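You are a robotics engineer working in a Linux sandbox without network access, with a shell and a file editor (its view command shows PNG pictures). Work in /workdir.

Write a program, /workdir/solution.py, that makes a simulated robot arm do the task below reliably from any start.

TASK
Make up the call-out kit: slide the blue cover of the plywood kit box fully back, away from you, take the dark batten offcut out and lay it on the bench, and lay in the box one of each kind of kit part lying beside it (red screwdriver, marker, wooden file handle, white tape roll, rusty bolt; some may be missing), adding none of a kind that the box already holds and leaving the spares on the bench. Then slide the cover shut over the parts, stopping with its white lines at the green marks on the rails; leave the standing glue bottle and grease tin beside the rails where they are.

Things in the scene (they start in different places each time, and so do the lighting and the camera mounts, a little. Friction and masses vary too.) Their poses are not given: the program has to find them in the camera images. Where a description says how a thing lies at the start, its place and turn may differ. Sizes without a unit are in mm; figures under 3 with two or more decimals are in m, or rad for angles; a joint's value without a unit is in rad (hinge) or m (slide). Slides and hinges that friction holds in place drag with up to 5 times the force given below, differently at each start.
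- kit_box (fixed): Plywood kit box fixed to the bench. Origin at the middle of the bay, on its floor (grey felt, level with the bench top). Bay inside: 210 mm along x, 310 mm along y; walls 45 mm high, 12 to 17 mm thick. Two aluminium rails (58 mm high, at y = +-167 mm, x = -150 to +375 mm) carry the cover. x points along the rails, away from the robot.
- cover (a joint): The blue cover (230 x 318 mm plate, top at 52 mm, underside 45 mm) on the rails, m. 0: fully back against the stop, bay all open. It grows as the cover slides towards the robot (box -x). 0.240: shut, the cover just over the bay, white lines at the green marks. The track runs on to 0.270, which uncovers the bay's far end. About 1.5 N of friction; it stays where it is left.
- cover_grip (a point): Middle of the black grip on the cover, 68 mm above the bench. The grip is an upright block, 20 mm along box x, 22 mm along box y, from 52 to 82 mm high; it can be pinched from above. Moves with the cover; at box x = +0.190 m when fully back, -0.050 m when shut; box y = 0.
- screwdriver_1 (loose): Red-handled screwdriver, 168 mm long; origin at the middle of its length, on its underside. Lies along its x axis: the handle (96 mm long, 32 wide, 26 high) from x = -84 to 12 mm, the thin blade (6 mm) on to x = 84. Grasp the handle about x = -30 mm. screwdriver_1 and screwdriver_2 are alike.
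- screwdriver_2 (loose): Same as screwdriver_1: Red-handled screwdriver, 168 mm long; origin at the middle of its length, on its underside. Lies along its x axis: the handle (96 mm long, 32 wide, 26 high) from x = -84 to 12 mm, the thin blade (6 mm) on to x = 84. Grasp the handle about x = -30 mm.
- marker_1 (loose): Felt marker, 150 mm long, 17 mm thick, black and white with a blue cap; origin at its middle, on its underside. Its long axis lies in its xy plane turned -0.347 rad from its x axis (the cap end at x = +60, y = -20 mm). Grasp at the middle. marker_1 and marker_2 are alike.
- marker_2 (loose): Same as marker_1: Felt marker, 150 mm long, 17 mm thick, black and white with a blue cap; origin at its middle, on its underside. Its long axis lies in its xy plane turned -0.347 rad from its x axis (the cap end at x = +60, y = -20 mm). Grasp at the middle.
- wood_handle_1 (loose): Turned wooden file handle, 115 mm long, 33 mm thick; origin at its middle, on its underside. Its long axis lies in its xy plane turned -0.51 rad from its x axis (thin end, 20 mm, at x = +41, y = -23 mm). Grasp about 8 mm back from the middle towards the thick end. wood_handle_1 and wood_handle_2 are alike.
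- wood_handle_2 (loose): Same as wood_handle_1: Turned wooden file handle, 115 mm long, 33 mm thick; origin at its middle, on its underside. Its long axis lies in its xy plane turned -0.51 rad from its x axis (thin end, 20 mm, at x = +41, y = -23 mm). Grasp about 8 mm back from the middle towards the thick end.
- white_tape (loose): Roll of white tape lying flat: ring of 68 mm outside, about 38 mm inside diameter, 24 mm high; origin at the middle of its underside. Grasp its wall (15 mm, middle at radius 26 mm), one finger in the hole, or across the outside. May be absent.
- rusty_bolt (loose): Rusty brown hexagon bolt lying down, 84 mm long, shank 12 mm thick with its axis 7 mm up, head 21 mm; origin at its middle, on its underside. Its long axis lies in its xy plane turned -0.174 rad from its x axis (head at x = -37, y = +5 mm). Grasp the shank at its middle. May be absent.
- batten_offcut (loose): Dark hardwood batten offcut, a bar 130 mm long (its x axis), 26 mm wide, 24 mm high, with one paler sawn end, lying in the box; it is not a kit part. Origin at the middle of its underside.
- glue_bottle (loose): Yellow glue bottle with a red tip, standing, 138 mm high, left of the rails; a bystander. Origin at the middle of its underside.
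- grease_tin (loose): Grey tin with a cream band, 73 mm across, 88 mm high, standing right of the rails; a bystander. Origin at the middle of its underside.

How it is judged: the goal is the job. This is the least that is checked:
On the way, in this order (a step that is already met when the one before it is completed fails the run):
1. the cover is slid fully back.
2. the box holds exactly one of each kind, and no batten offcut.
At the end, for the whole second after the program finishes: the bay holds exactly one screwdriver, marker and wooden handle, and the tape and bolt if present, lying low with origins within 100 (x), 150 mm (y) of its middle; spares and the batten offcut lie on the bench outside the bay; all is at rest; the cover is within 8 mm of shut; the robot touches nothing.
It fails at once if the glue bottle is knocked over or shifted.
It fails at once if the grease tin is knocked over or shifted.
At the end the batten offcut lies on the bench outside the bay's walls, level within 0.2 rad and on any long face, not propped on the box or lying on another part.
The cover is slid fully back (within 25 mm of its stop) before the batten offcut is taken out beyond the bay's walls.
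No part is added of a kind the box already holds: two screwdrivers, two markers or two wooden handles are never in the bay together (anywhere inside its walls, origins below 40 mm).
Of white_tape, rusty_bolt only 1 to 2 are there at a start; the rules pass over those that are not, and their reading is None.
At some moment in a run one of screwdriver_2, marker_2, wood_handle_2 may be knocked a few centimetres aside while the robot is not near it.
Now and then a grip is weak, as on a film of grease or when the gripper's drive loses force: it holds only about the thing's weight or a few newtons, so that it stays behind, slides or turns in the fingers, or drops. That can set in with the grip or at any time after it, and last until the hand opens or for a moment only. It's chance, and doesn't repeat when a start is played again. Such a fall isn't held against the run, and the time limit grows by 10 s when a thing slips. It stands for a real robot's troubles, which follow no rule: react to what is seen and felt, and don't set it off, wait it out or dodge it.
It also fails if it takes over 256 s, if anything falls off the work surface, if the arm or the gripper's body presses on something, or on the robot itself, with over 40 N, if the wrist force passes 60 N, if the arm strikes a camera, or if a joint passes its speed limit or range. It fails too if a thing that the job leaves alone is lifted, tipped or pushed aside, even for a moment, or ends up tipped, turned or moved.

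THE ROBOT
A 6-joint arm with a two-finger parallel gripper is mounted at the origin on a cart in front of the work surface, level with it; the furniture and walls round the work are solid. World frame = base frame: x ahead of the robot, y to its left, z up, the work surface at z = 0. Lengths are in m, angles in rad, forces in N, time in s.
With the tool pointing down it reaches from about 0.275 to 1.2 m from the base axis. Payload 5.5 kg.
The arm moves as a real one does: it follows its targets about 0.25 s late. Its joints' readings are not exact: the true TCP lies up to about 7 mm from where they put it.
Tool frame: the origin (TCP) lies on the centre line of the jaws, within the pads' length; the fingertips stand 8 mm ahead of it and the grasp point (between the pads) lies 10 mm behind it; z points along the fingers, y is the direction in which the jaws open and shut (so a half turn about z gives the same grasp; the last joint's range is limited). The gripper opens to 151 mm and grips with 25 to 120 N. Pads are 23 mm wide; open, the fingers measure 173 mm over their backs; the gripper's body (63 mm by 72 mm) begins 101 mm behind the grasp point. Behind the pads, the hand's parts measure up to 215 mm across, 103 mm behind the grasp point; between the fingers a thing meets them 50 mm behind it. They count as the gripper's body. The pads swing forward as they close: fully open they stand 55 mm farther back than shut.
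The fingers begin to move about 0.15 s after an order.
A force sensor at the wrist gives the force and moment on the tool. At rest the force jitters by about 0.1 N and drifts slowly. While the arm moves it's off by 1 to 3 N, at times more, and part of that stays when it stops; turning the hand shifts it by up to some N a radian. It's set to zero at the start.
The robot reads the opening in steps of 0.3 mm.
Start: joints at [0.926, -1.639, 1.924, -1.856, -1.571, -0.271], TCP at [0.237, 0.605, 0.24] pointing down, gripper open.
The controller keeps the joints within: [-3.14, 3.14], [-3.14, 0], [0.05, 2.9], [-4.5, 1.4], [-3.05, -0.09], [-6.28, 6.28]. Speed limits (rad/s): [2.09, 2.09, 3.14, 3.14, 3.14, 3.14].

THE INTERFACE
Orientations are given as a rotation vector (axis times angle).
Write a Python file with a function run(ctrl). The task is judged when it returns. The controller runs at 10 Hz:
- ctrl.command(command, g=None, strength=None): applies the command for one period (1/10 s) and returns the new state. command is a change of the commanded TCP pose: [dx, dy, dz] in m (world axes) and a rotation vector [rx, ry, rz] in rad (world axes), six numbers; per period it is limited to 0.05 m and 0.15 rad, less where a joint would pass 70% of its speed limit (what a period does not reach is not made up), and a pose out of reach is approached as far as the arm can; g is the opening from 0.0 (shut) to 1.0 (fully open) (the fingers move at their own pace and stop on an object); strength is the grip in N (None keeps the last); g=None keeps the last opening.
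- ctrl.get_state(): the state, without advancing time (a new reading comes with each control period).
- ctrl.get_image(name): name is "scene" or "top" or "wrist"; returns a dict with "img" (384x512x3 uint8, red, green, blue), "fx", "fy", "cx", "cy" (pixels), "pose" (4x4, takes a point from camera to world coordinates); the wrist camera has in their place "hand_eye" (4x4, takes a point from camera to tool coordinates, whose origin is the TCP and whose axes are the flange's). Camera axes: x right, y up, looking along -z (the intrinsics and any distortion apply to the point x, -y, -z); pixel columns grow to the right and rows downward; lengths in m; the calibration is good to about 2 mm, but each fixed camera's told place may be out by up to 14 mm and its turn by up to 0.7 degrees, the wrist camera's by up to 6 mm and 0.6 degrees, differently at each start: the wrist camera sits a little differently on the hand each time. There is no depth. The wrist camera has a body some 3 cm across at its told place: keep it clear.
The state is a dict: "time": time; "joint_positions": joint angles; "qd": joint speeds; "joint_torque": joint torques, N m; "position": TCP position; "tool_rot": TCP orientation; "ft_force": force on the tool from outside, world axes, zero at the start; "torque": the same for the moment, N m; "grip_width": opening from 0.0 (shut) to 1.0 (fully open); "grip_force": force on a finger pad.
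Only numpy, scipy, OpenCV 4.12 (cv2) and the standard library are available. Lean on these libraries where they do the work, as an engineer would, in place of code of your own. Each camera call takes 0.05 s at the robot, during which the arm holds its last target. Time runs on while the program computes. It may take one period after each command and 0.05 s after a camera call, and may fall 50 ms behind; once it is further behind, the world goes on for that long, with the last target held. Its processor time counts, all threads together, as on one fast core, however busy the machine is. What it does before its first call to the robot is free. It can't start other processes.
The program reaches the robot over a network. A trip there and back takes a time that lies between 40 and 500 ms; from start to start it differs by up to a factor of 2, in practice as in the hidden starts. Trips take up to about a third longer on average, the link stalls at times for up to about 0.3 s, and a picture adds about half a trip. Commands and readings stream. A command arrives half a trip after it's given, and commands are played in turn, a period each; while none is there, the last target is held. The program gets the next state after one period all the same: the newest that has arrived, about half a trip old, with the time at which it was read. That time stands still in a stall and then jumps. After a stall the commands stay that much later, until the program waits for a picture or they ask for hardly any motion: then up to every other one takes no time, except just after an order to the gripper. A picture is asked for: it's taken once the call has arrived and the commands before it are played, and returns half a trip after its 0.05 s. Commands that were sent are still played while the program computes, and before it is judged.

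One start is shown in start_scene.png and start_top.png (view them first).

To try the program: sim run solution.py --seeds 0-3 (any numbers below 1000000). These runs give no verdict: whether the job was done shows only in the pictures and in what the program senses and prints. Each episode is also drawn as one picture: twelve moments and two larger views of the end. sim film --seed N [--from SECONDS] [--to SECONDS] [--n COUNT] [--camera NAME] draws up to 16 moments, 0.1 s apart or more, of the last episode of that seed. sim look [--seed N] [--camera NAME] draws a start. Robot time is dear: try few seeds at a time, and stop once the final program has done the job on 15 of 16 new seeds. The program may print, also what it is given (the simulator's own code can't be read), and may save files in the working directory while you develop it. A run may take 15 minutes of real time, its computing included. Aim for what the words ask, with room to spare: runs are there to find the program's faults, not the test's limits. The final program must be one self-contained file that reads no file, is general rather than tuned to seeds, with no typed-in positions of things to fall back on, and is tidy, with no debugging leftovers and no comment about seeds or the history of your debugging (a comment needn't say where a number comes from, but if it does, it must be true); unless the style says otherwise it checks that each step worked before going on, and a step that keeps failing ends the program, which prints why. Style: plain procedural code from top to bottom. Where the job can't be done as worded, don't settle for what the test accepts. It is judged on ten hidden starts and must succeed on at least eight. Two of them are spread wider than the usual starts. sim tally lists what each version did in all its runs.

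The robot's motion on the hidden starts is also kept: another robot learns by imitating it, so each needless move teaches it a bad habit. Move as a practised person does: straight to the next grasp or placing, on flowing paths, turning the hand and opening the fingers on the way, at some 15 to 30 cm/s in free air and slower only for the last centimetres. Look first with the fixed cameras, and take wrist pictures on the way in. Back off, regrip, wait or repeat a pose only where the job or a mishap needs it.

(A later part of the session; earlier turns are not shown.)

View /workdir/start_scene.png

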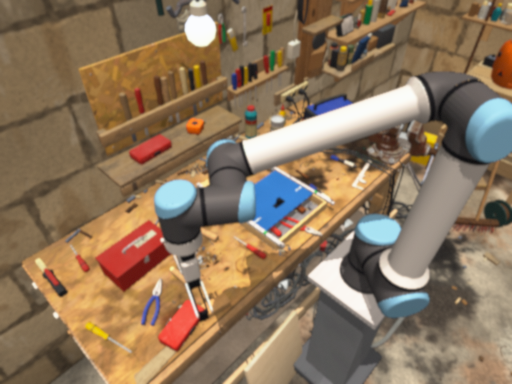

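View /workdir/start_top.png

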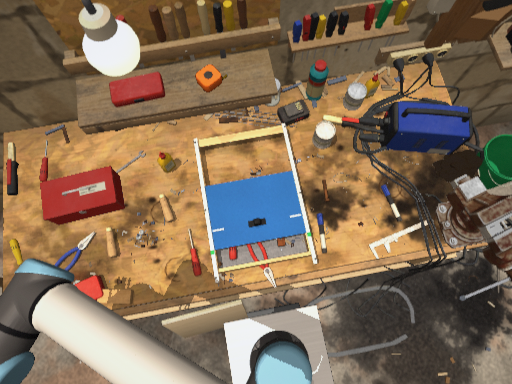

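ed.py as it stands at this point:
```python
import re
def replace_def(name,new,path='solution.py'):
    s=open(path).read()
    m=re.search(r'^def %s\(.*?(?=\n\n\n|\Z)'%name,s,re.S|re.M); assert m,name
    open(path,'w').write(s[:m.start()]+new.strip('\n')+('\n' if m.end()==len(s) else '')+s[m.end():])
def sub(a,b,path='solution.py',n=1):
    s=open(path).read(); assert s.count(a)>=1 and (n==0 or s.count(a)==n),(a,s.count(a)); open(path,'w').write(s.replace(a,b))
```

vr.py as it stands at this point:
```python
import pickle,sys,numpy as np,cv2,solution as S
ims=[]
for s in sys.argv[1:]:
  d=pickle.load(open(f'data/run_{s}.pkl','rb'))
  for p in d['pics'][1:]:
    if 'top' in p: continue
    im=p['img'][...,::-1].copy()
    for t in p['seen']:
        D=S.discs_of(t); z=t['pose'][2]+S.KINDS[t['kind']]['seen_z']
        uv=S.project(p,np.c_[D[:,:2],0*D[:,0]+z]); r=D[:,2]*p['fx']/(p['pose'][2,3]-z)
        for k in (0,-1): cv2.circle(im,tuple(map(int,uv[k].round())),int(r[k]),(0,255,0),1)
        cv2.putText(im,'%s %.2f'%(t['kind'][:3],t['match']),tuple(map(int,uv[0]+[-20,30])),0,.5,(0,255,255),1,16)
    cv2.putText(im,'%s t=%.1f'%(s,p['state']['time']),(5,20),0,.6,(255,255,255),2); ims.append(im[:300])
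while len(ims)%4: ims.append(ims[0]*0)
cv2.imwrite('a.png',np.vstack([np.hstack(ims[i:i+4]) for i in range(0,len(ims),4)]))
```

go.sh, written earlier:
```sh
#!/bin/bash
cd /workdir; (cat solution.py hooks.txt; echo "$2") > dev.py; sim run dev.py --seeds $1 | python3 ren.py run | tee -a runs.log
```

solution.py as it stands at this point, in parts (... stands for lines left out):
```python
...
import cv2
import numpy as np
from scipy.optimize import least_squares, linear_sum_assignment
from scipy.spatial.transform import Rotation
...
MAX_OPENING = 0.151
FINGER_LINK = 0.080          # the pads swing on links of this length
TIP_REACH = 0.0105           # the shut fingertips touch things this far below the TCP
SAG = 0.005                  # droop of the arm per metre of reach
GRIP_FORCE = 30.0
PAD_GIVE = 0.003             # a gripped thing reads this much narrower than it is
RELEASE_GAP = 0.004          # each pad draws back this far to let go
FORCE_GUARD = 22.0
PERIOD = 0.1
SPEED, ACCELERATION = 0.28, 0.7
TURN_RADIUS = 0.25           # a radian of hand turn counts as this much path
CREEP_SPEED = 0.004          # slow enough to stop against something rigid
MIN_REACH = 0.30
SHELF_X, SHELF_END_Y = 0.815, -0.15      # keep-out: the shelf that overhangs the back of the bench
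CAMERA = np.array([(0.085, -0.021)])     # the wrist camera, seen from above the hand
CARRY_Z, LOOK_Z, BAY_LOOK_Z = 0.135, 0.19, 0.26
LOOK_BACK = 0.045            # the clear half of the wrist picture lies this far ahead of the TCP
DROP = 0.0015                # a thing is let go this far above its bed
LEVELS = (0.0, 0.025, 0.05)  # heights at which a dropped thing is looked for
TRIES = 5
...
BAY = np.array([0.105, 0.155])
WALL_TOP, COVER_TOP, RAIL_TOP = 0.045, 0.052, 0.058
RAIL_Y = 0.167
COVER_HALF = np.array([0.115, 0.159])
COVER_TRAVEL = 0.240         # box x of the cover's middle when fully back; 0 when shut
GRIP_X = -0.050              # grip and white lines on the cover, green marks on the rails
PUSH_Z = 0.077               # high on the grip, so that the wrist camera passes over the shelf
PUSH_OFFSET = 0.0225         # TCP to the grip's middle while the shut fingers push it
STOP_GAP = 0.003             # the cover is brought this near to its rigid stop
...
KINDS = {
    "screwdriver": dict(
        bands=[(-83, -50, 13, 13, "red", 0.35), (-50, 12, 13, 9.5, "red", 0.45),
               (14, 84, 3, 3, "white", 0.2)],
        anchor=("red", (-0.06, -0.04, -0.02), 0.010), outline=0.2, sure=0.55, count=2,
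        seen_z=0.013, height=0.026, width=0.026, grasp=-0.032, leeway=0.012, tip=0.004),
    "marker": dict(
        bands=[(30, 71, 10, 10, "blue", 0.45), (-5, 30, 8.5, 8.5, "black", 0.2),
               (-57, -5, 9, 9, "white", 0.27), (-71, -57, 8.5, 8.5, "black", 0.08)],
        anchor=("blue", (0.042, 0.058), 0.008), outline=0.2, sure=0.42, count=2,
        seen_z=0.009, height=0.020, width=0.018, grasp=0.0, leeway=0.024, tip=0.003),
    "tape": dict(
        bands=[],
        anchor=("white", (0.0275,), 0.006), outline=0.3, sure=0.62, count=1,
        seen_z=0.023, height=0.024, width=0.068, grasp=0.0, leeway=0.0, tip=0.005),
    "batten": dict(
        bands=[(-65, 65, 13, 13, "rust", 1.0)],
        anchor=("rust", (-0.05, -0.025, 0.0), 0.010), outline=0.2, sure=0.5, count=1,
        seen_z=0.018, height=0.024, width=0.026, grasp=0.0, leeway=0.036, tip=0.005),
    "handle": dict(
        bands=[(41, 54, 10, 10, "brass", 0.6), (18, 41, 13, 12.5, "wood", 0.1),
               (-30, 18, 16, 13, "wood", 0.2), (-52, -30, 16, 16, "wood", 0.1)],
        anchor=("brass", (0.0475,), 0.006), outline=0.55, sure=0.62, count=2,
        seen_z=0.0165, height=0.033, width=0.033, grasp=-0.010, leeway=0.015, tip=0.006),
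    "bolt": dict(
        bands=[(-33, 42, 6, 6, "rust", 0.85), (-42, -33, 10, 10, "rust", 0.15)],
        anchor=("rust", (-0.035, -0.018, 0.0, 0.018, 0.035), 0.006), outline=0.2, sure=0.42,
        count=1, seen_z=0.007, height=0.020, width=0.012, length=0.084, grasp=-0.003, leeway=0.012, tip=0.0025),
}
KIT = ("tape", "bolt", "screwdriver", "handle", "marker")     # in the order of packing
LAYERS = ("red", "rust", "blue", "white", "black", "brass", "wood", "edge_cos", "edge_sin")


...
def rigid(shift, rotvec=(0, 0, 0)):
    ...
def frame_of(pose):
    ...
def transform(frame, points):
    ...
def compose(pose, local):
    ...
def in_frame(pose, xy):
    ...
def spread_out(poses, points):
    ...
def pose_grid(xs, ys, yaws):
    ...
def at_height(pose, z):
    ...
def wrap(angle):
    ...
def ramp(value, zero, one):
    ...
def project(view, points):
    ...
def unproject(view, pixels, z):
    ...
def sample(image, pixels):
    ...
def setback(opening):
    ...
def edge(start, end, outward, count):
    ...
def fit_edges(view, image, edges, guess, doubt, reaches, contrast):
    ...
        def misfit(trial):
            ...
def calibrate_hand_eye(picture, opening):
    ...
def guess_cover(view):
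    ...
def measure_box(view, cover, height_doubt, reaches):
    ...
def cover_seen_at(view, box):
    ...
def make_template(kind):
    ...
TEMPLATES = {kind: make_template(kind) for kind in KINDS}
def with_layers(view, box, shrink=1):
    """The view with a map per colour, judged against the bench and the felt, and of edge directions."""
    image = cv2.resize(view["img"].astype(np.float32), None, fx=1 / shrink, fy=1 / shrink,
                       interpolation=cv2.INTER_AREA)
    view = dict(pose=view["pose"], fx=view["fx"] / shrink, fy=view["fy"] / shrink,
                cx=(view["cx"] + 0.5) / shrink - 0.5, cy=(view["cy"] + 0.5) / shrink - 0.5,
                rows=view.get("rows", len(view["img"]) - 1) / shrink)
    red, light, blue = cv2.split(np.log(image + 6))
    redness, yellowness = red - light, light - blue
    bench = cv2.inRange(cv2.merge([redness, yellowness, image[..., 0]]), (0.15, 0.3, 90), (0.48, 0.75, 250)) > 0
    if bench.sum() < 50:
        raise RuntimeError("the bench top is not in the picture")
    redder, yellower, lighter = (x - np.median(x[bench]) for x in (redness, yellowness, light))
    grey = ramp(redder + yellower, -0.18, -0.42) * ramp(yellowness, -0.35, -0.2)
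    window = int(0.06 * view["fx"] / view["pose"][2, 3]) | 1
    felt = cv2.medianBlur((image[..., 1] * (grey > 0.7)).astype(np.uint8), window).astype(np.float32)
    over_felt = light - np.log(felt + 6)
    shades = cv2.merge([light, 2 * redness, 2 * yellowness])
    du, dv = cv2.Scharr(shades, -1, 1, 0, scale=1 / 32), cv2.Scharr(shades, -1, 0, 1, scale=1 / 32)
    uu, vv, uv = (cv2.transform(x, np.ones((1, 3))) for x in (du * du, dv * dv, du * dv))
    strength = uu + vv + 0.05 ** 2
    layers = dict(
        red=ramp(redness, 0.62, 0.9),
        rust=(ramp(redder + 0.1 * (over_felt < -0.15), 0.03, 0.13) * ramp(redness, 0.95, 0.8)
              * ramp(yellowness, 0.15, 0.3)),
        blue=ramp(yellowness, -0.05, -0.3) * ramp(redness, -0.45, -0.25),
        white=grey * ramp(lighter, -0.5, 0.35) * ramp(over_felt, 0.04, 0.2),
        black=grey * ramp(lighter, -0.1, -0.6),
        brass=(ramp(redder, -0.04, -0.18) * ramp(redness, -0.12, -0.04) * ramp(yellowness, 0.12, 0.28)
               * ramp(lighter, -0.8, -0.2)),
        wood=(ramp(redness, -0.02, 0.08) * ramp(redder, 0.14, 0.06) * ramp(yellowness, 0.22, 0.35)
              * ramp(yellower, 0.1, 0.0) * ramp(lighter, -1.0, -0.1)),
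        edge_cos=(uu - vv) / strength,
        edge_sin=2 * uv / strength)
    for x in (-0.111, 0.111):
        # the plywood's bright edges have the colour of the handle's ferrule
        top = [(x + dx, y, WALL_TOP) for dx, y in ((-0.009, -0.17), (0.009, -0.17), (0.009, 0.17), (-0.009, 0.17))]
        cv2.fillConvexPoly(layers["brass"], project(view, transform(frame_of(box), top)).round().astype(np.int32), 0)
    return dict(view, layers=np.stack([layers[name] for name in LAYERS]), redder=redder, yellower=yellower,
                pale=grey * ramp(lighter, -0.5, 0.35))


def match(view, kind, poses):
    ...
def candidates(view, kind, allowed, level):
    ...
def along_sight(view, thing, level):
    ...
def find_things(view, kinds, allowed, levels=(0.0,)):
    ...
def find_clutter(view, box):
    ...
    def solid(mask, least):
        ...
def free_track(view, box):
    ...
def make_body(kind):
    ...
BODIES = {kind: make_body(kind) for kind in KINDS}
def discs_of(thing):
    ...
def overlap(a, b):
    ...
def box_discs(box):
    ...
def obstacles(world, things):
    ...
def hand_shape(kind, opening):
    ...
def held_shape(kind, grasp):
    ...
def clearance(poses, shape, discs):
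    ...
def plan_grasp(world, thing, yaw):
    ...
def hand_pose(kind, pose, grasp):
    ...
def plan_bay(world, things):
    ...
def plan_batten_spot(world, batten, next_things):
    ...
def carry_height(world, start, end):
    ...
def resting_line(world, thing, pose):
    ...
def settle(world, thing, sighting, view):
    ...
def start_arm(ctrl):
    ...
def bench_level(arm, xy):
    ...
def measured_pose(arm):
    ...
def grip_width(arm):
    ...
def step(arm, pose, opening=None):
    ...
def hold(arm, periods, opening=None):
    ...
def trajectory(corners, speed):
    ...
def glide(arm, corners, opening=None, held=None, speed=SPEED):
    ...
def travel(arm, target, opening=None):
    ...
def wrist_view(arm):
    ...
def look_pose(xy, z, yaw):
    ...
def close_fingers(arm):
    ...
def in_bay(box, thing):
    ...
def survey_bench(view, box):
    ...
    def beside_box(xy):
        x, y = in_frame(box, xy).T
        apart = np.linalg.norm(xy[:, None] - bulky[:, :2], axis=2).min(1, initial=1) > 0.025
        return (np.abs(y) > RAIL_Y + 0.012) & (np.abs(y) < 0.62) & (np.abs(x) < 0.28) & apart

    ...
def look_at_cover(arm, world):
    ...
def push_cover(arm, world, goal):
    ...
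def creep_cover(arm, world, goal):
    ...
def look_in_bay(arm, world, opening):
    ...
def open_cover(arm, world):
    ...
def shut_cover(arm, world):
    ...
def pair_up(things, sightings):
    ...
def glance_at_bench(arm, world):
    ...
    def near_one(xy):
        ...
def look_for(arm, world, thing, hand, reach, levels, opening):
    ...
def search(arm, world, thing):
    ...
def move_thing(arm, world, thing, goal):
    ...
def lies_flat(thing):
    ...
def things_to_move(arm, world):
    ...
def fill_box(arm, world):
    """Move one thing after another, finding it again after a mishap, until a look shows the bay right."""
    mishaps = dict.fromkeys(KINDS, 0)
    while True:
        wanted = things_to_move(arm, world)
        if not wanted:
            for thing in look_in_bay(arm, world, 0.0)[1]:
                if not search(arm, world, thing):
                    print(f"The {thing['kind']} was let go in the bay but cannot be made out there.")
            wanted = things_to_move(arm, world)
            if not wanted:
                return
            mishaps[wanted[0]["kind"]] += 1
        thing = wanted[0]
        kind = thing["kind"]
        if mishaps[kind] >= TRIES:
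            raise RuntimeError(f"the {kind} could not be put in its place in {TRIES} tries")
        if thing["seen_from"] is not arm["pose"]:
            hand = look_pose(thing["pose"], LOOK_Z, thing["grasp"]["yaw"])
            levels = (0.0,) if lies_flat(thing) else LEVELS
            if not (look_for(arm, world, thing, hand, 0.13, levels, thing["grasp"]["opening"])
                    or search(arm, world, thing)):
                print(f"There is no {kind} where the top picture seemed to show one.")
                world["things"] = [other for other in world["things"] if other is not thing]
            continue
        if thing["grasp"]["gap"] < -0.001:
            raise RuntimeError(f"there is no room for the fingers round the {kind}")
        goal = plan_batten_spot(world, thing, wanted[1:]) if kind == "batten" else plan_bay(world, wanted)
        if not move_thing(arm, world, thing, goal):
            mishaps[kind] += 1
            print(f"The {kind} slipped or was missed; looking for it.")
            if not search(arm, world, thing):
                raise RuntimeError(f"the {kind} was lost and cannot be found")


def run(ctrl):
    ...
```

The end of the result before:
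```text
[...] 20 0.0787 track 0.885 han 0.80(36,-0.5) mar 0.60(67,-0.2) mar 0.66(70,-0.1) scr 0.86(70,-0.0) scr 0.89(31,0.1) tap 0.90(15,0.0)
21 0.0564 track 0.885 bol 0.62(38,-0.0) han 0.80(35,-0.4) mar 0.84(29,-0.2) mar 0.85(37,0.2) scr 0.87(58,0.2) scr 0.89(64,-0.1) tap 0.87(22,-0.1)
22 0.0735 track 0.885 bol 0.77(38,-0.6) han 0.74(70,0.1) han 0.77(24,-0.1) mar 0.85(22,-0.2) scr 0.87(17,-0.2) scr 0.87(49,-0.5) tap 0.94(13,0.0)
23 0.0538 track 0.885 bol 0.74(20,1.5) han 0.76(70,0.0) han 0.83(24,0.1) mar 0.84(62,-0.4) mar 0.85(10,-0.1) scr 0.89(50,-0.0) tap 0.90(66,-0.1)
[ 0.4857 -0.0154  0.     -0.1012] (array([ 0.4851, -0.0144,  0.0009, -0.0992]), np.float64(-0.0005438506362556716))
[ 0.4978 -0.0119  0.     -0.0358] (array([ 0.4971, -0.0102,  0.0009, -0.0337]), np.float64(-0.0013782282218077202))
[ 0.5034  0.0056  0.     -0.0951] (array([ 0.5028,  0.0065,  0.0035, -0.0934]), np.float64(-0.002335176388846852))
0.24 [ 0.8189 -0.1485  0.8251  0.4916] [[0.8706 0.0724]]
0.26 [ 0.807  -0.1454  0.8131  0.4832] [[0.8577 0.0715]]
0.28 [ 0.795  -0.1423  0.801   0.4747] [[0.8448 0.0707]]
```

```bash
cd /workdir; cat > t11.py <<'E'
import pickle,time,sys,glob,numpy as np,cv2
import solution as S
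np.set_printoptions(precision=2,suppress=True,linewidth=200)
S.KINDS['bolt'].update(sure=.15,count=3); S.KINDS['handle'].update(sure=.4,count=4);S.KINDS['tape'].update(sure=.4,count=2)
for f in sorted(glob.glob('data/start_*.pkl'),key=lambda f:int(f[11:-4])):
    top=pickle.load(open(f,'rb'))['top']
    box,slide=S.measure_box(top,S.guess_cover(top),0.0005,(3,)); w=S.survey_bench(top,S.at_height(box,0))
    print(f[11:-4],' | '.join(' '.join('%.2f%s'%(t['match'],t['pose'][:2] if t['match']<lim else '') for t in w['things'] if t['kind']==k) for k,lim in (('bolt',.5),('handle',.64),('tape',0))))
E
python3 t11.py; python3 - <<'E'
import pickle,numpy as np,solution as S,cv2
np.set_printoptions(precision=2,suppress=True,linewidth=200)
for s,xy in ((6,(.69,.189)),(10,(.67,.197)),(1,(.488,-.487))):
    top=pickle.load(open(f'data/start_{s}.pkl','rb'))['top']; v=S.with_layers(top,np.array([.5,0,0,0]))
    u,w=S.project(v,np.array([*xy,.007])).round().astype(int); print(v['redder'][w-2:w+2,u-7:u+8]); print(v['yellower'][w,u-7:u+8]); print(top['img'][w,u-7:u+8,1])
E
```

```text
0 0.77 0.25[0.49 0.39] 0.24[0.52 0.41] | 0.86 0.74 0.51[ 0.23 -0.35] 0.51[ 0.23 -0.25] | 0.51
1 0.76 0.33[ 0.79 -0.42] 0.22[0.35 0.34] | 0.77 0.77 0.63[ 0.79 -0.37] 0.48[0.71 0.35] | 0.84 0.52
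2 0.72 0.31[ 0.39 -0.37] | 0.74 0.71 0.42[ 0.57 -0.52] 0.42[0.49 0.48] | 0.54
3 0.72 0.23[0.43 0.39] | 0.75 0.55[ 0.23 -0.27] 0.52[ 0.22 -0.53] 0.51[ 0.27 -0.61] | 0.87 0.55
4 0.21[ 0.37 -0.28] 0.21[ 0.4  -0.35] | 0.72 0.66 0.53[ 0.26 -0.58] 0.51[ 0.22 -0.29] | 0.94
5 0.76 0.25[0.39 0.62] | 0.81 0.74 0.73 0.71 | 0.93 0.50
6 0.46[0.69 0.19] 0.27[0.47 0.33] | 0.78 0.67 0.55[ 0.22 -0.36] 0.52[ 0.62 -0.3 ] | 0.86 0.52
7 0.76 0.25[0.35 0.31] 0.23[ 0.4  -0.38] | 0.84 0.77 0.49[ 0.24 -0.3 ] 0.49[0.76 0.35] | 0.51 0.48
8 0.79 0.32[ 0.8  -0.46] | 0.76 0.60[0.22 0.3 ] 0.43[ 0.39 -0.41] 0.41[0.73 0.36] | 0.88 0.52
9 0.79 0.32[ 0.82 -0.44] 0.27[ 0.43 -0.39] | 0.76 0.74 0.57[0.24 0.38] 0.56[0.23 0.21] | 0.88 0.54
10 0.57 0.26[0.46 0.4 ] 0.25[0.45 0.43] | 0.71 0.61[ 0.22 -0.48] 0.57[ 0.22 -0.26] 0.54[ 0.22 -0.39] | 0.51 0.48
11 0.71 0.32[0.45 0.3 ] | 0.74 0.68 0.53[ 0.21 -0.43] 0.47[ 0.21 -0.51] | 0.89 0.53
12 0.79 0.22[0.44 0.37] | 0.81 0.71 0.56[ 0.22 -0.32] 0.53[ 0.22 -0.4 ] | 0.50
13 0.29[ 0.42 -0.48] | 0.79 0.75 0.48[ 0.24 -0.3 ] 0.48[ 0.23 -0.49] | 0.86
14 0.75 0.30[ 0.8  -0.43] 0.29[0.43 0.4 ] | 0.85 0.79 0.61[0.22 0.41] 0.60[ 0.8  -0.37] | 0.90 0.51
15 0.65 | 0.81 0.76 0.66 0.59[ 0.22 -0.39] | 0.89 0.52
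16 0.20[ 0.36 -0.3 ] 0.17[0.7  0.37] | 0.73 0.63[ 0.21 -0.26] 0.56[ 0.21 -0.45] 0.49[ 0.25 -0.61] | 0.91 0.52
17 0.65 | 0.80 0.43[0.73 0.26] 0.42[0.46 0.48] | 0.54 0.52
18 0.77 0.25[ 0.38 -0.27] | 0.73 0.71 0.67 0.64 | 0.86
19 0.76 | 0.74 0.72 0.67 0.65 | 0.51 0.50
20 0.31[0.43 0.37] 0.28[0.43 0.4 ] 0.26[0.33 0.26] | 0.80 0.54[ 0.27 -0.62] 0.50[ 0.23 -0.26] 0.50[ 0.23 -0.42] | 0.90 0.53
21 0.62 0.34[ 0.4  -0.36] 0.33[ 0.42 -0.39] | 0.80 0.47[ 0.23 -0.48] 0.44[ 0.24 -0.35] 0.43[0.73 0.37] | 0.87 0.53
22 0.77 | 0.77 0.74 0.58[ 0.22 -0.26] 0.54[ 0.22 -0.34] | 0.94 0.54
23 0.74 0.27[ 0.4  -0.37] 0.22[ 0.47 -0.37] | 0.83 0.76 0.54[ 0.22 -0.44] 0.51[0.76 0.26] | 0.90 0.52
[[ 0.03  0.03  0.02  0.03  0.03  0.03  0.03  0.07  0.07  0.04  0.02  0.02  0.01  0.    0.01]
 [ 0.03  0.04  0.04  0.03  0.02  0.02  0.08  0.11  0.11  0.01  0.01  0.02  0.01  0.01  0.01]
 [ 0.03  0.03  0.03  0.04  0.03  0.03  0.12  0.13  0.09 -0.   -0.01 -0.   -0.01 -0.01  0.01]
 [ 0.03  0.03  0.03  0.04  0.03  0.04  0.15  0.13  0.04 -0.01 -0.01 -0.02 -0.01 -0.01 -0.  ]]
[-0.01  0.    0.02  0.04  0.04  0.03 -0.06 -0.08 -0.14 -0.14  0.01  0.02  0.01  0.02 -0.01]
[112 113 121 137 148 134  91  92  77  81 139 143 144 144 139]
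[[ 0.03  0.03  0.05  0.05  0.06  0.05  0.04  0.08  0.08  0.04  0.    0.    0.01  0.01  0.02]
 [ 0.03  0.03  0.04  0.05  0.05  0.05  0.06  0.11  0.12  0.04  0.01  0.02  0.01  0.01  0.01]
 [ 0.03  0.03  0.03  0.03  0.04  0.04  0.1   0.15  0.13  0.04  0.04  0.02  0.02  0.    0.  ]
 [ 0.01  0.03  0.01  0.02  0.03  0.04  0.13  0.16  0.12  0.04  0.04  0.03  0.02 -0.    0.01]]
[ 0.05  0.05  0.07  0.06  0.06  0.07 -0.04 -0.04 -0.06  0.04  0.07  0.06  0.05  0.05  0.01]
[116 121 123 125 132 137  84  92  82 111 131 129 129 135 136]
[[-0.01  0.01 -0.04 -0.04 -0.21 -0.12  0.1   0.11  0.15  0.05 -0.   -0.01  0.    0.   -0.  ]
 [-0.02 -0.01 -0.   -0.02 -0.05 -0.04  0.1   0.16  0.16  0.08 -0.03 -0.    0.01  0.01  0.01]
 [ 0.02  0.   -0.01 -0.01 -0.02 -0.05  0.08  0.19  0.19  0.14  0.   -0.01  0.02 -0.   -0.  ]
 [ 0.02  0.03  0.02 -0.01 -0.   -0.03  0.08  0.18  0.21  0.19  0.01 -0.01  0.01  0.    0.01]]
[-0.09 -0.09 -0.09 -0.1  -0.14 -0.26 -0.09  0.    0.09 -0.05 -0.11 -0.08 -0.05 -0.03 -0.  ]
[ 72  69  64  59  54  31  38  68  83  67  64  78  93 103 114]
```

```bash
cd /workdir; python3 - <<'E'
from ed import *
sub('''        x, y = in_frame(box, xy).T
        apart =''','''        aside = np.abs(in_frame(box, xy)[:, 1])
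        apart =''')
sub('return (np.abs(y) > RAIL_Y + 0.012) & (np.abs(y) < 0.62) & (np.abs(x) < 0.28) & apart','return (aside > RAIL_Y + 0.008) & (aside < 0.62) & (xy[:, 0] > 0.28) & (xy[:, 0] < SHELF_X - 0.05) & apart')
sub('''              * ramp(yellowness, 0.15, 0.3)),''','''              * ramp(yellowness, 0.15, 0.3) * ramp(lighter, 0.2, -0.1)),''')
sub('''outline=0.2, sure=0.42,
        count=1''','''outline=0.2, sure=0.39,
        count=1''')
sub('outline=0.55, sure=0.62','outline=0.55, sure=0.6')
sub('''                    or search(arm, world, thing)):''','''                    or thing["match"] > KINDS[kind]["sure"] + 0.06 and search(arm, world, thing)):''')
E
python3 t11.py | cut -c1-100; time ./go.sh 10,4,8,20 | cut -c1-250; python3 vr.py 10 4 8 20
```

View /workdir/a.png

```text
0 0.77 0.25[0.49 0.39] | 0.86 0.74 0.43[ 0.49 -0.19] 0.41[0.68 0.29] | 0.51
1 0.76 0.19[ 0.46 -0.31] 0.18[0.56 0.37] | 0.77 0.77 0.48[0.71 0.35] 0.44[0.48 0.62] | 0.84
2 0.72 0.27[ 0.4  -0.37] 0.26[0.47 0.39] | 0.74 0.71 0.42[ 0.57 -0.52] 0.42[0.49 0.48] | 0.54 0.42
3 0.72 | 0.75 | 0.87 0.55
4 0.21[ 0.37 -0.28] | 0.72 0.66 | 0.94
5 0.76 0.25[0.39 0.62] | 0.81 0.74 0.43[0.62 0.31] 0.42[0.75 0.27] | 0.93
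6 0.46[0.69 0.19] | 0.78 0.67 0.52[ 0.62 -0.3 ] 0.44[0.68 0.36] | 0.86 0.52
7 0.76 0.26[0.36 0.31] 0.23[ 0.4  -0.38] | 0.84 0.77 0.49[0.76 0.35] | 0.51 0.48
8 0.80 | 0.76 0.44[0.5  0.59] 0.43[ 0.39 -0.41] 0.41[0.73 0.36] | 0.88 0.51
9 0.80 0.31[ 0.41 -0.37] | 0.76 0.74 | 0.88 0.53
10 0.59 0.23[0.46 0.43] | 0.71 0.41[ 0.54 -0.53] | 0.51 0.48
11 0.73 | 0.74 0.68 0.46[0.45 0.45] 0.41[ 0.7  -0.25] | 0.89 0.47
12 0.79 0.21[0.46 0.36] 0.18[0.49 0.32] | 0.81 0.71 0.42[0.7  0.31] 0.41[0.48 0.48] | 0.50
13 0.28[ 0.42 -0.48] | 0.79 0.75 | 0.86
14 0.78 0.27[ 0.63 -0.25] | 0.85 0.79 | 0.90 0.52
15 0.65 0.24[ 0.46 -0.29] | 0.81 0.76 0.43[0.75 0.24] | 0.89 0.52
16 0.19[0.58 0.34] 0.18[ 0.35 -0.29] | 0.73 0.42[ 0.65 -0.35] | 0.91
17 0.66 | 0.80 0.43[0.73 0.26] 0.42[0.46 0.48] | 0.52
18 0.78 0.25[ 0.38 -0.27] | 0.73 0.71 0.52[0.63 0.2 ] 0.47[ 0.3  -0.58] | 0.86
19 0.77 | 0.74 0.72 0.43[0.48 0.49] 0.40[ 0.56 -0.29] | 0.51 0.50
20 0.29[0.45 0.37] 0.28[0.43 0.4 ] 0.26[0.33 0.26] | 0.80 0.45[ 0.51 -0.21] 0.45[ 0.39 -0.19] 0.43[0
21 0.62 0.34[ 0.4  -0.36] | 0.80 0.43[0.73 0.37] 0.43[0.49 0.49] 0.43[0.61 0.3 ] | 0.87 0.53
22 0.78 0.23[ 0.63 -0.31] | 0.77 0.74 | 0.94 0.48
23 0.75 0.26[ 0.4  -0.37] 0.23[ 0.45 -0.37] | 0.83 0.76 | 0.90 0.50
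seed 10: ran (46.97 s, 0.68 s of it while the program computed)
  peaks (forces smoothed over 0.04 s; joint_speed as a share of its limit): {'wrist_N': 17.63, 'joint_speed': 0.31}
  printed:
    0.2 box [ 0.514 -0.013 -0.009 -0.09 ] slide 0.0674
    0.4 top scr 0.88 0.545 -0.275 0.16 | mar 0.85 0.503 -0.428 -0.37 | mar 0.85 0.345 -0.287 0.10 | scr 0.85 0.492 0.404 -0.22 | han 0.71 0.386 -0.346 0.25 | bol 0.59 0.670 0.197 -0.19
    4.0 box [ 0.515 -0.019 -0.001 -0.092] slide 0.0697
    Something stops the cover 20 mm short of its stop.
    13.2 seen bat 0.96 0.512 -0.077 3.05 | han 0.74 0.516 0.085 -0.13
    13.2 cover at 0.2190000000000002
    13.5 MOVE batten [ 0.512 -0.077  0.     3.052] slope 0.00 off [0.    0.    0.    3.142] open 0.048 gap 0.047 goal [ 0.52   0.251  0.    -3.234] [-0.02  0.27]
    15.5 held 0.0246 F [-0.382  0.376  7.697] gf 32
    20.1 seen bol 0.88 0.674 0.194 -0.18
    20.1 MOVE bolt [0.674 0.194 0.    6.104] slope 0.00 off [-0.011  0.     0.     0.   ] open 0.034 gap 0.011 goal [ 0.546 -0.122  0.    -0.092] [ 0.04 -0.1 ]
    21.9 held 0.0089 F [-2.138 -0.231  9.118] gf 31
    27.4 seen scr 0.90 0.549 -0.284 0.15
    27.4 MOVE screwdriver [ 0.549 -0.284  0.     0.15 ] slope 0.00 off [-0.032  0.     0.     0.   ] open 0.048 gap 0.046 goal [ 0.51  -0.075  0.    -0.092] [-0.    -0.056]
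    29.4 held 0.0226 F [-2.744  1.665 13.307] gf 29
    34.5 seen mar 0.96 0.346 -0.297 0.10 | han 0.80 0.391 -0.359 0.29
    34.5 MOVE marker [ 0.346 -0.297  0.     0.105] slope 0.00 off [0. 0. 0. 0.] open 0.040 gap 0.024 goal [ 0.525 -0.024  0.    -0.092] [ 0.01  -0.004]
    36.3 held 0.0142 F [-4.624  4.997 22.845] gf 30
    41.0 seen mar 0.95 0.524 -0.023 -0.10 | bol 0.89 0.543 -0.121 -0.10 | scr 0.86 0.510 -0.073 -0.10 | han 0.74 0.517 0.085 -0.13
    45.6 box [ 0.515 -0.018  0.001 -0.088] slide 0.0000
    The kit is made up and the cover is shut.
seed 4: ran (47.53 s, 0.55 s of it while the program computed)
  peaks (forces smoothed over 0.04 s; joint_speed as a share of its limit): {'wrist_N': 18.11, 'joint_speed': 0.3}
  printed:
    0.2 box [ 0.505  0.003 -0.021 -0.111] slide 0.0583
    0.3 top tap 0.94 0.463 0.263 -1.42 | scr 0.90 0.393 -0.271 -0.09 | scr 0.90 0.419 -0.340 -0.01 | mar 0.86 0.581 -0.356 -0.22 | han 0.72 0.583 0.230 -0.12 | han 0.66 0.451 0.407 0.49
    3.8 box [ 0.514 -0.001 -0.001 -0.105] slide 0.0601
    13.7 seen bat 0.96 0.515 -0.034 -0.11 | mar 0.90 0.521 0.105 -0.04
    13.7 cover at 0.2350000000000002
    13.8 MOVE batten [ 0.515 -0.034  0.     6.171] slope 0.00 off [0. 0. 0. 0.] open 0.048 gap 0.070 goal [ 0.598  0.322  0.    -0.105] [0.05 0.33]
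    15.9 held 0.0246 F [0.181 0.256 5.055] gf 31
    21.0 seen tap 0.91 0.477 0.264 3.04
    21.0 MOVE tape [0.477 0.264 0.    3.037] slope 0.00 off [ 0.     0.     0.    -3.797] open 0.090 gap 0.022 goal [ 0.546 -0.08   0.     3.692] [ 0.04  -0.076]
    22.8 held 0.0662 F [-1.286  0.772  7.391] gf 31
    28.3 seen scr 0.89 0.433 -0.350 -0.01 | scr 0.88 0.409 -0.280 -0.10
    28.3 MOVE screwdriver [ 0.409 -0.28   0.     6.186] slope 0.00 off [-0.032  0.     0.     0.   ] open 0.048 gap 0.024 goal [ 0.512 -0.02   0.    -0.105] [-0.   -0.02]
    30.1 held 0.0226 F [-0.947  1.668  7.963] gf 29
    35.2 seen han 0.81 0.598 0.236 -0.17
    35.2 MOVE handle [0.598 0.236 0.    6.111] slope 0.00 off [-0.01  0.    0.    0.  ] open 0.055 gap 0.018 goal [ 0.538  0.037  0.    -0.105] [0.02 0.04]
    37.0 held 0.0302 F [0.039 0.794 6.83 ] gf 29
    41.3 seen mar 0.90 0.522 0.105 -0.04 | han 0.87 0.537 0.037 -0.15 | tap 0.82 0.544 -0.080 1.50 | scr 0.78 0.511 -0.020 -0.10
    46.2 box [ 0.514 -0.    -0.    -0.104] slide -0.0007
    The kit is made up and the cover is shut.
seed 8: ran (55.78 s, 1.09 s of it while the program computed)
  peaks (forces smoothed over 0.04 s; joint_speed as a share of its limit): {'wrist_N': 22.57, 'joint_speed': 0.31}
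  printed:
    0.2 box [ 0.49   0.021 -0.002  0.065] slide 0.0320
    0.4 top scr 0.90 0.390 -0.290 -0.14 | tap 0.88 0.507 -0.509 2.21 | scr 0.87 0.495 -0.212 -0.18 | mar 0.87 0.417 -0.384 0.23 | mar 0.86 0.432 0.443 0.21 | bol 0.80 0.459 0.274 0.13 | han 0.76 0.574 0.335 0.26
    3.7 box [ 0.487  0.023 -0.001  0.035] slide 0.0337
    8.3 seen bat 0.95 0.492 0.006 3.11 | han 0.89 0.481 0.126 -0.11
    8.3 cover at 0.2320000000000002
    8.6 MOVE batten [0.492 0.006 0.    3.112] slope 0.00 off [0.    0.    0.    3.142] open 0.048 gap 0.069 goal [ 0.582 -0.414  0.    -3.107] [ 0.08 -0.44]
    10.6 held 0.0249 F [-7.608  2.773 30.003] gf 28
    15.9 seen tap 0.92 0.505 -0.506 -0.30
    15.9 MOVE tape [ 0.505 -0.506  0.     5.984] slope 0.00 off [ 0.     0.     0.    -5.949] open 0.090 gap 0.023 goal [ 0.54  -0.051  0.     5.984] [ 0.05  -0.076]
    17.8 held 0.0659 F [-0.377  1.331  5.247] gf 33
    23.9 seen bol 0.92 0.457 0.281 0.10
    23.9 MOVE bolt [0.457 0.281 0.    0.105] slope 0.00 off [-0.003  0.     0.     0.   ] open 0.034 gap 0.042 goal [ 0.451 -0.086  0.     0.035] [-0.04  -0.108]
    25.7 held 0.0089 F [-0.578  0.635  6.917] gf 30
    26.3 GLIDE lost [0.454 0.274 0.107 0.103] [ 0.403  1.505 -0.175]
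    The bolt slipped or was missed; looking for it.
    27.7 seen bol 0.87 0.455 0.279 0.06
    27.7 MOVE bolt [0.455 0.279 0.    0.06 ] slope 0.00 off [-0.003  0.     0.     0.   ] open 0.034 gap 0.040 goal [ 0.451 -0.086  0.     0.035] [-0.04  -0.108]
    29.7 held 0.0089 F [-0.18   0.689  8.101] gf 30
    34.9 seen scr 0.94 0.386 -0.288 -0.17 | mar 0.84 0.411 -0.383 0.21
    34.9 MOVE screwdriver [ 0.386 -0.288  0.     6.111] slope 0.00 off [-0.032  0.     0.     0.   ] open 0.048 gap 0.056 goal [0.488 0.003 0.    0.035] [ 0.   -0.02]
    36.7 held 0.0229 F [-0.819  1.129 10.624] gf 29
    42.4 seen mar 0.94 0.414 -0.382 0.21
    42.4 MOVE marker [ 0.414 -0.382  0.     0.21 ] slope 0.00 off [0. 0. 0. 0.] open 0.040 gap 0.070 goal [0.496 0.056 0.    0.035] [0.01  0.032]
    44.3 held 0.0142 F [-0.605  1.699  6.358] gf 30
    49.5 seen mar 0.89 0.497 0.054 0.03 | han 0.87 0.481 0.125 -0.12 | bol 0.86 0.449 -0.086 0.02 | scr 0.80 0.495 0.002 0.04 | tap 0.71 0.539 -0.054 -2.64
    54.5 box [0.486 0.025 0.002 0.037] slide -0.0032
    The kit is made up and the cover is shut.
seed 20: ran (43.55 s, 0.77 s of it while the program computed)
  peaks (forces smoothed over 0.04 s; joint_speed as a share of its limit): {'wrist_N': 14.57, 'joint_speed': 0.31}
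  printed:
    0.2 box [ 0.485 -0.015  0.     0.009] slide 0.0787
    0.4 top tap 0.90 0.536 0.245 0.81 | scr 0.89 0.365 0.240 0.08 | scr 0.86 0.468 0.383 -0.04 | han 0.80 0.504 -0.298 -0.50 | mar 0.66 0.478 -0.442 -0.13 | mar 0.60 0.358 -0.304 -0.17
    3.9 box [ 0.487 -0.004 -0.001 -0.001] slide 0.0800
    8.4 seen bat 0.95 0.481 -0.034 -0.02 | han 0.92 0.478 0.091 0.11
    8.4 cover at 0.2340000000000002
    8.7 MOVE batten [ 0.481 -0.034  0.    -0.022] slope 0.00 off [0. 0. 0. 0.] open 0.048 gap 0.070 goal [ 0.597  0.336  0.    -0.001] [0.11 0.34]
    10.7 held 0.0246 F [1.343 0.429 1.544] gf 31
    15.8 seen tap 0.95 0.543 0.257 -1.63
    15.8 MOVE tape [0.543 0.257 0.    4.652] slope 0.00 off [ 0.     0.     0.    -3.999] open 0.090 gap 0.022 goal [ 0.537 -0.076  0.     3.998] [ 0.05  -0.072]
    17.6 held 0.0659 F [-0.569  0.163  6.694] gf 32
    23.4 seen scr 0.89 0.370 0.256 0.07
    23.4 MOVE screwdriver [0.37  0.256 0.    0.068] slope 0.00 off [-0.032  0.     0.     0.   ] open 0.048 gap 0.035 goal [ 0.487 -0.02   0.    -0.001] [-0.    -0.016]
    25.3 held 0.0226 F [-0.408  0.646 13.381] gf 29
    30.6 seen mar 0.93 0.356 -0.290 -0.17
    30.6 MOVE marker [ 0.356 -0.29   0.     6.111] slope 0.00 off [0. 0. 0. 0.] open 0.040 gap 0.066 goal [ 0.497  0.032  0.    -0.001] [0.01  0.036]
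    32.4 held 0.0142 F [-0.052 -0.31  10.982] gf 30
    37.3 seen han 0.92 0.479 0.091 0.13 | tap 0.86 0.535 -0.075 1.14 | mar 0.84 0.496 0.033 0.00 | scr 0.82 0.487 -0.021 -0.02
    42.2 box [ 0.487 -0.003  0.001  0.   ] slide -0.0012
    The kit is made up and the cover is shut.
seed 4 drawn, picture: /workdir/pics/film_47_4.png
seed 8 drawn, picture: /workdir/pics/film_47_8.png
seed 10 drawn, picture: /workdir/pics/film_47_10.png
seed 20 drawn, picture: /workdir/pics/film_47_20.png
4 run

real	3m6.837s
user	0m0.109s
sys	0m0.041s
```

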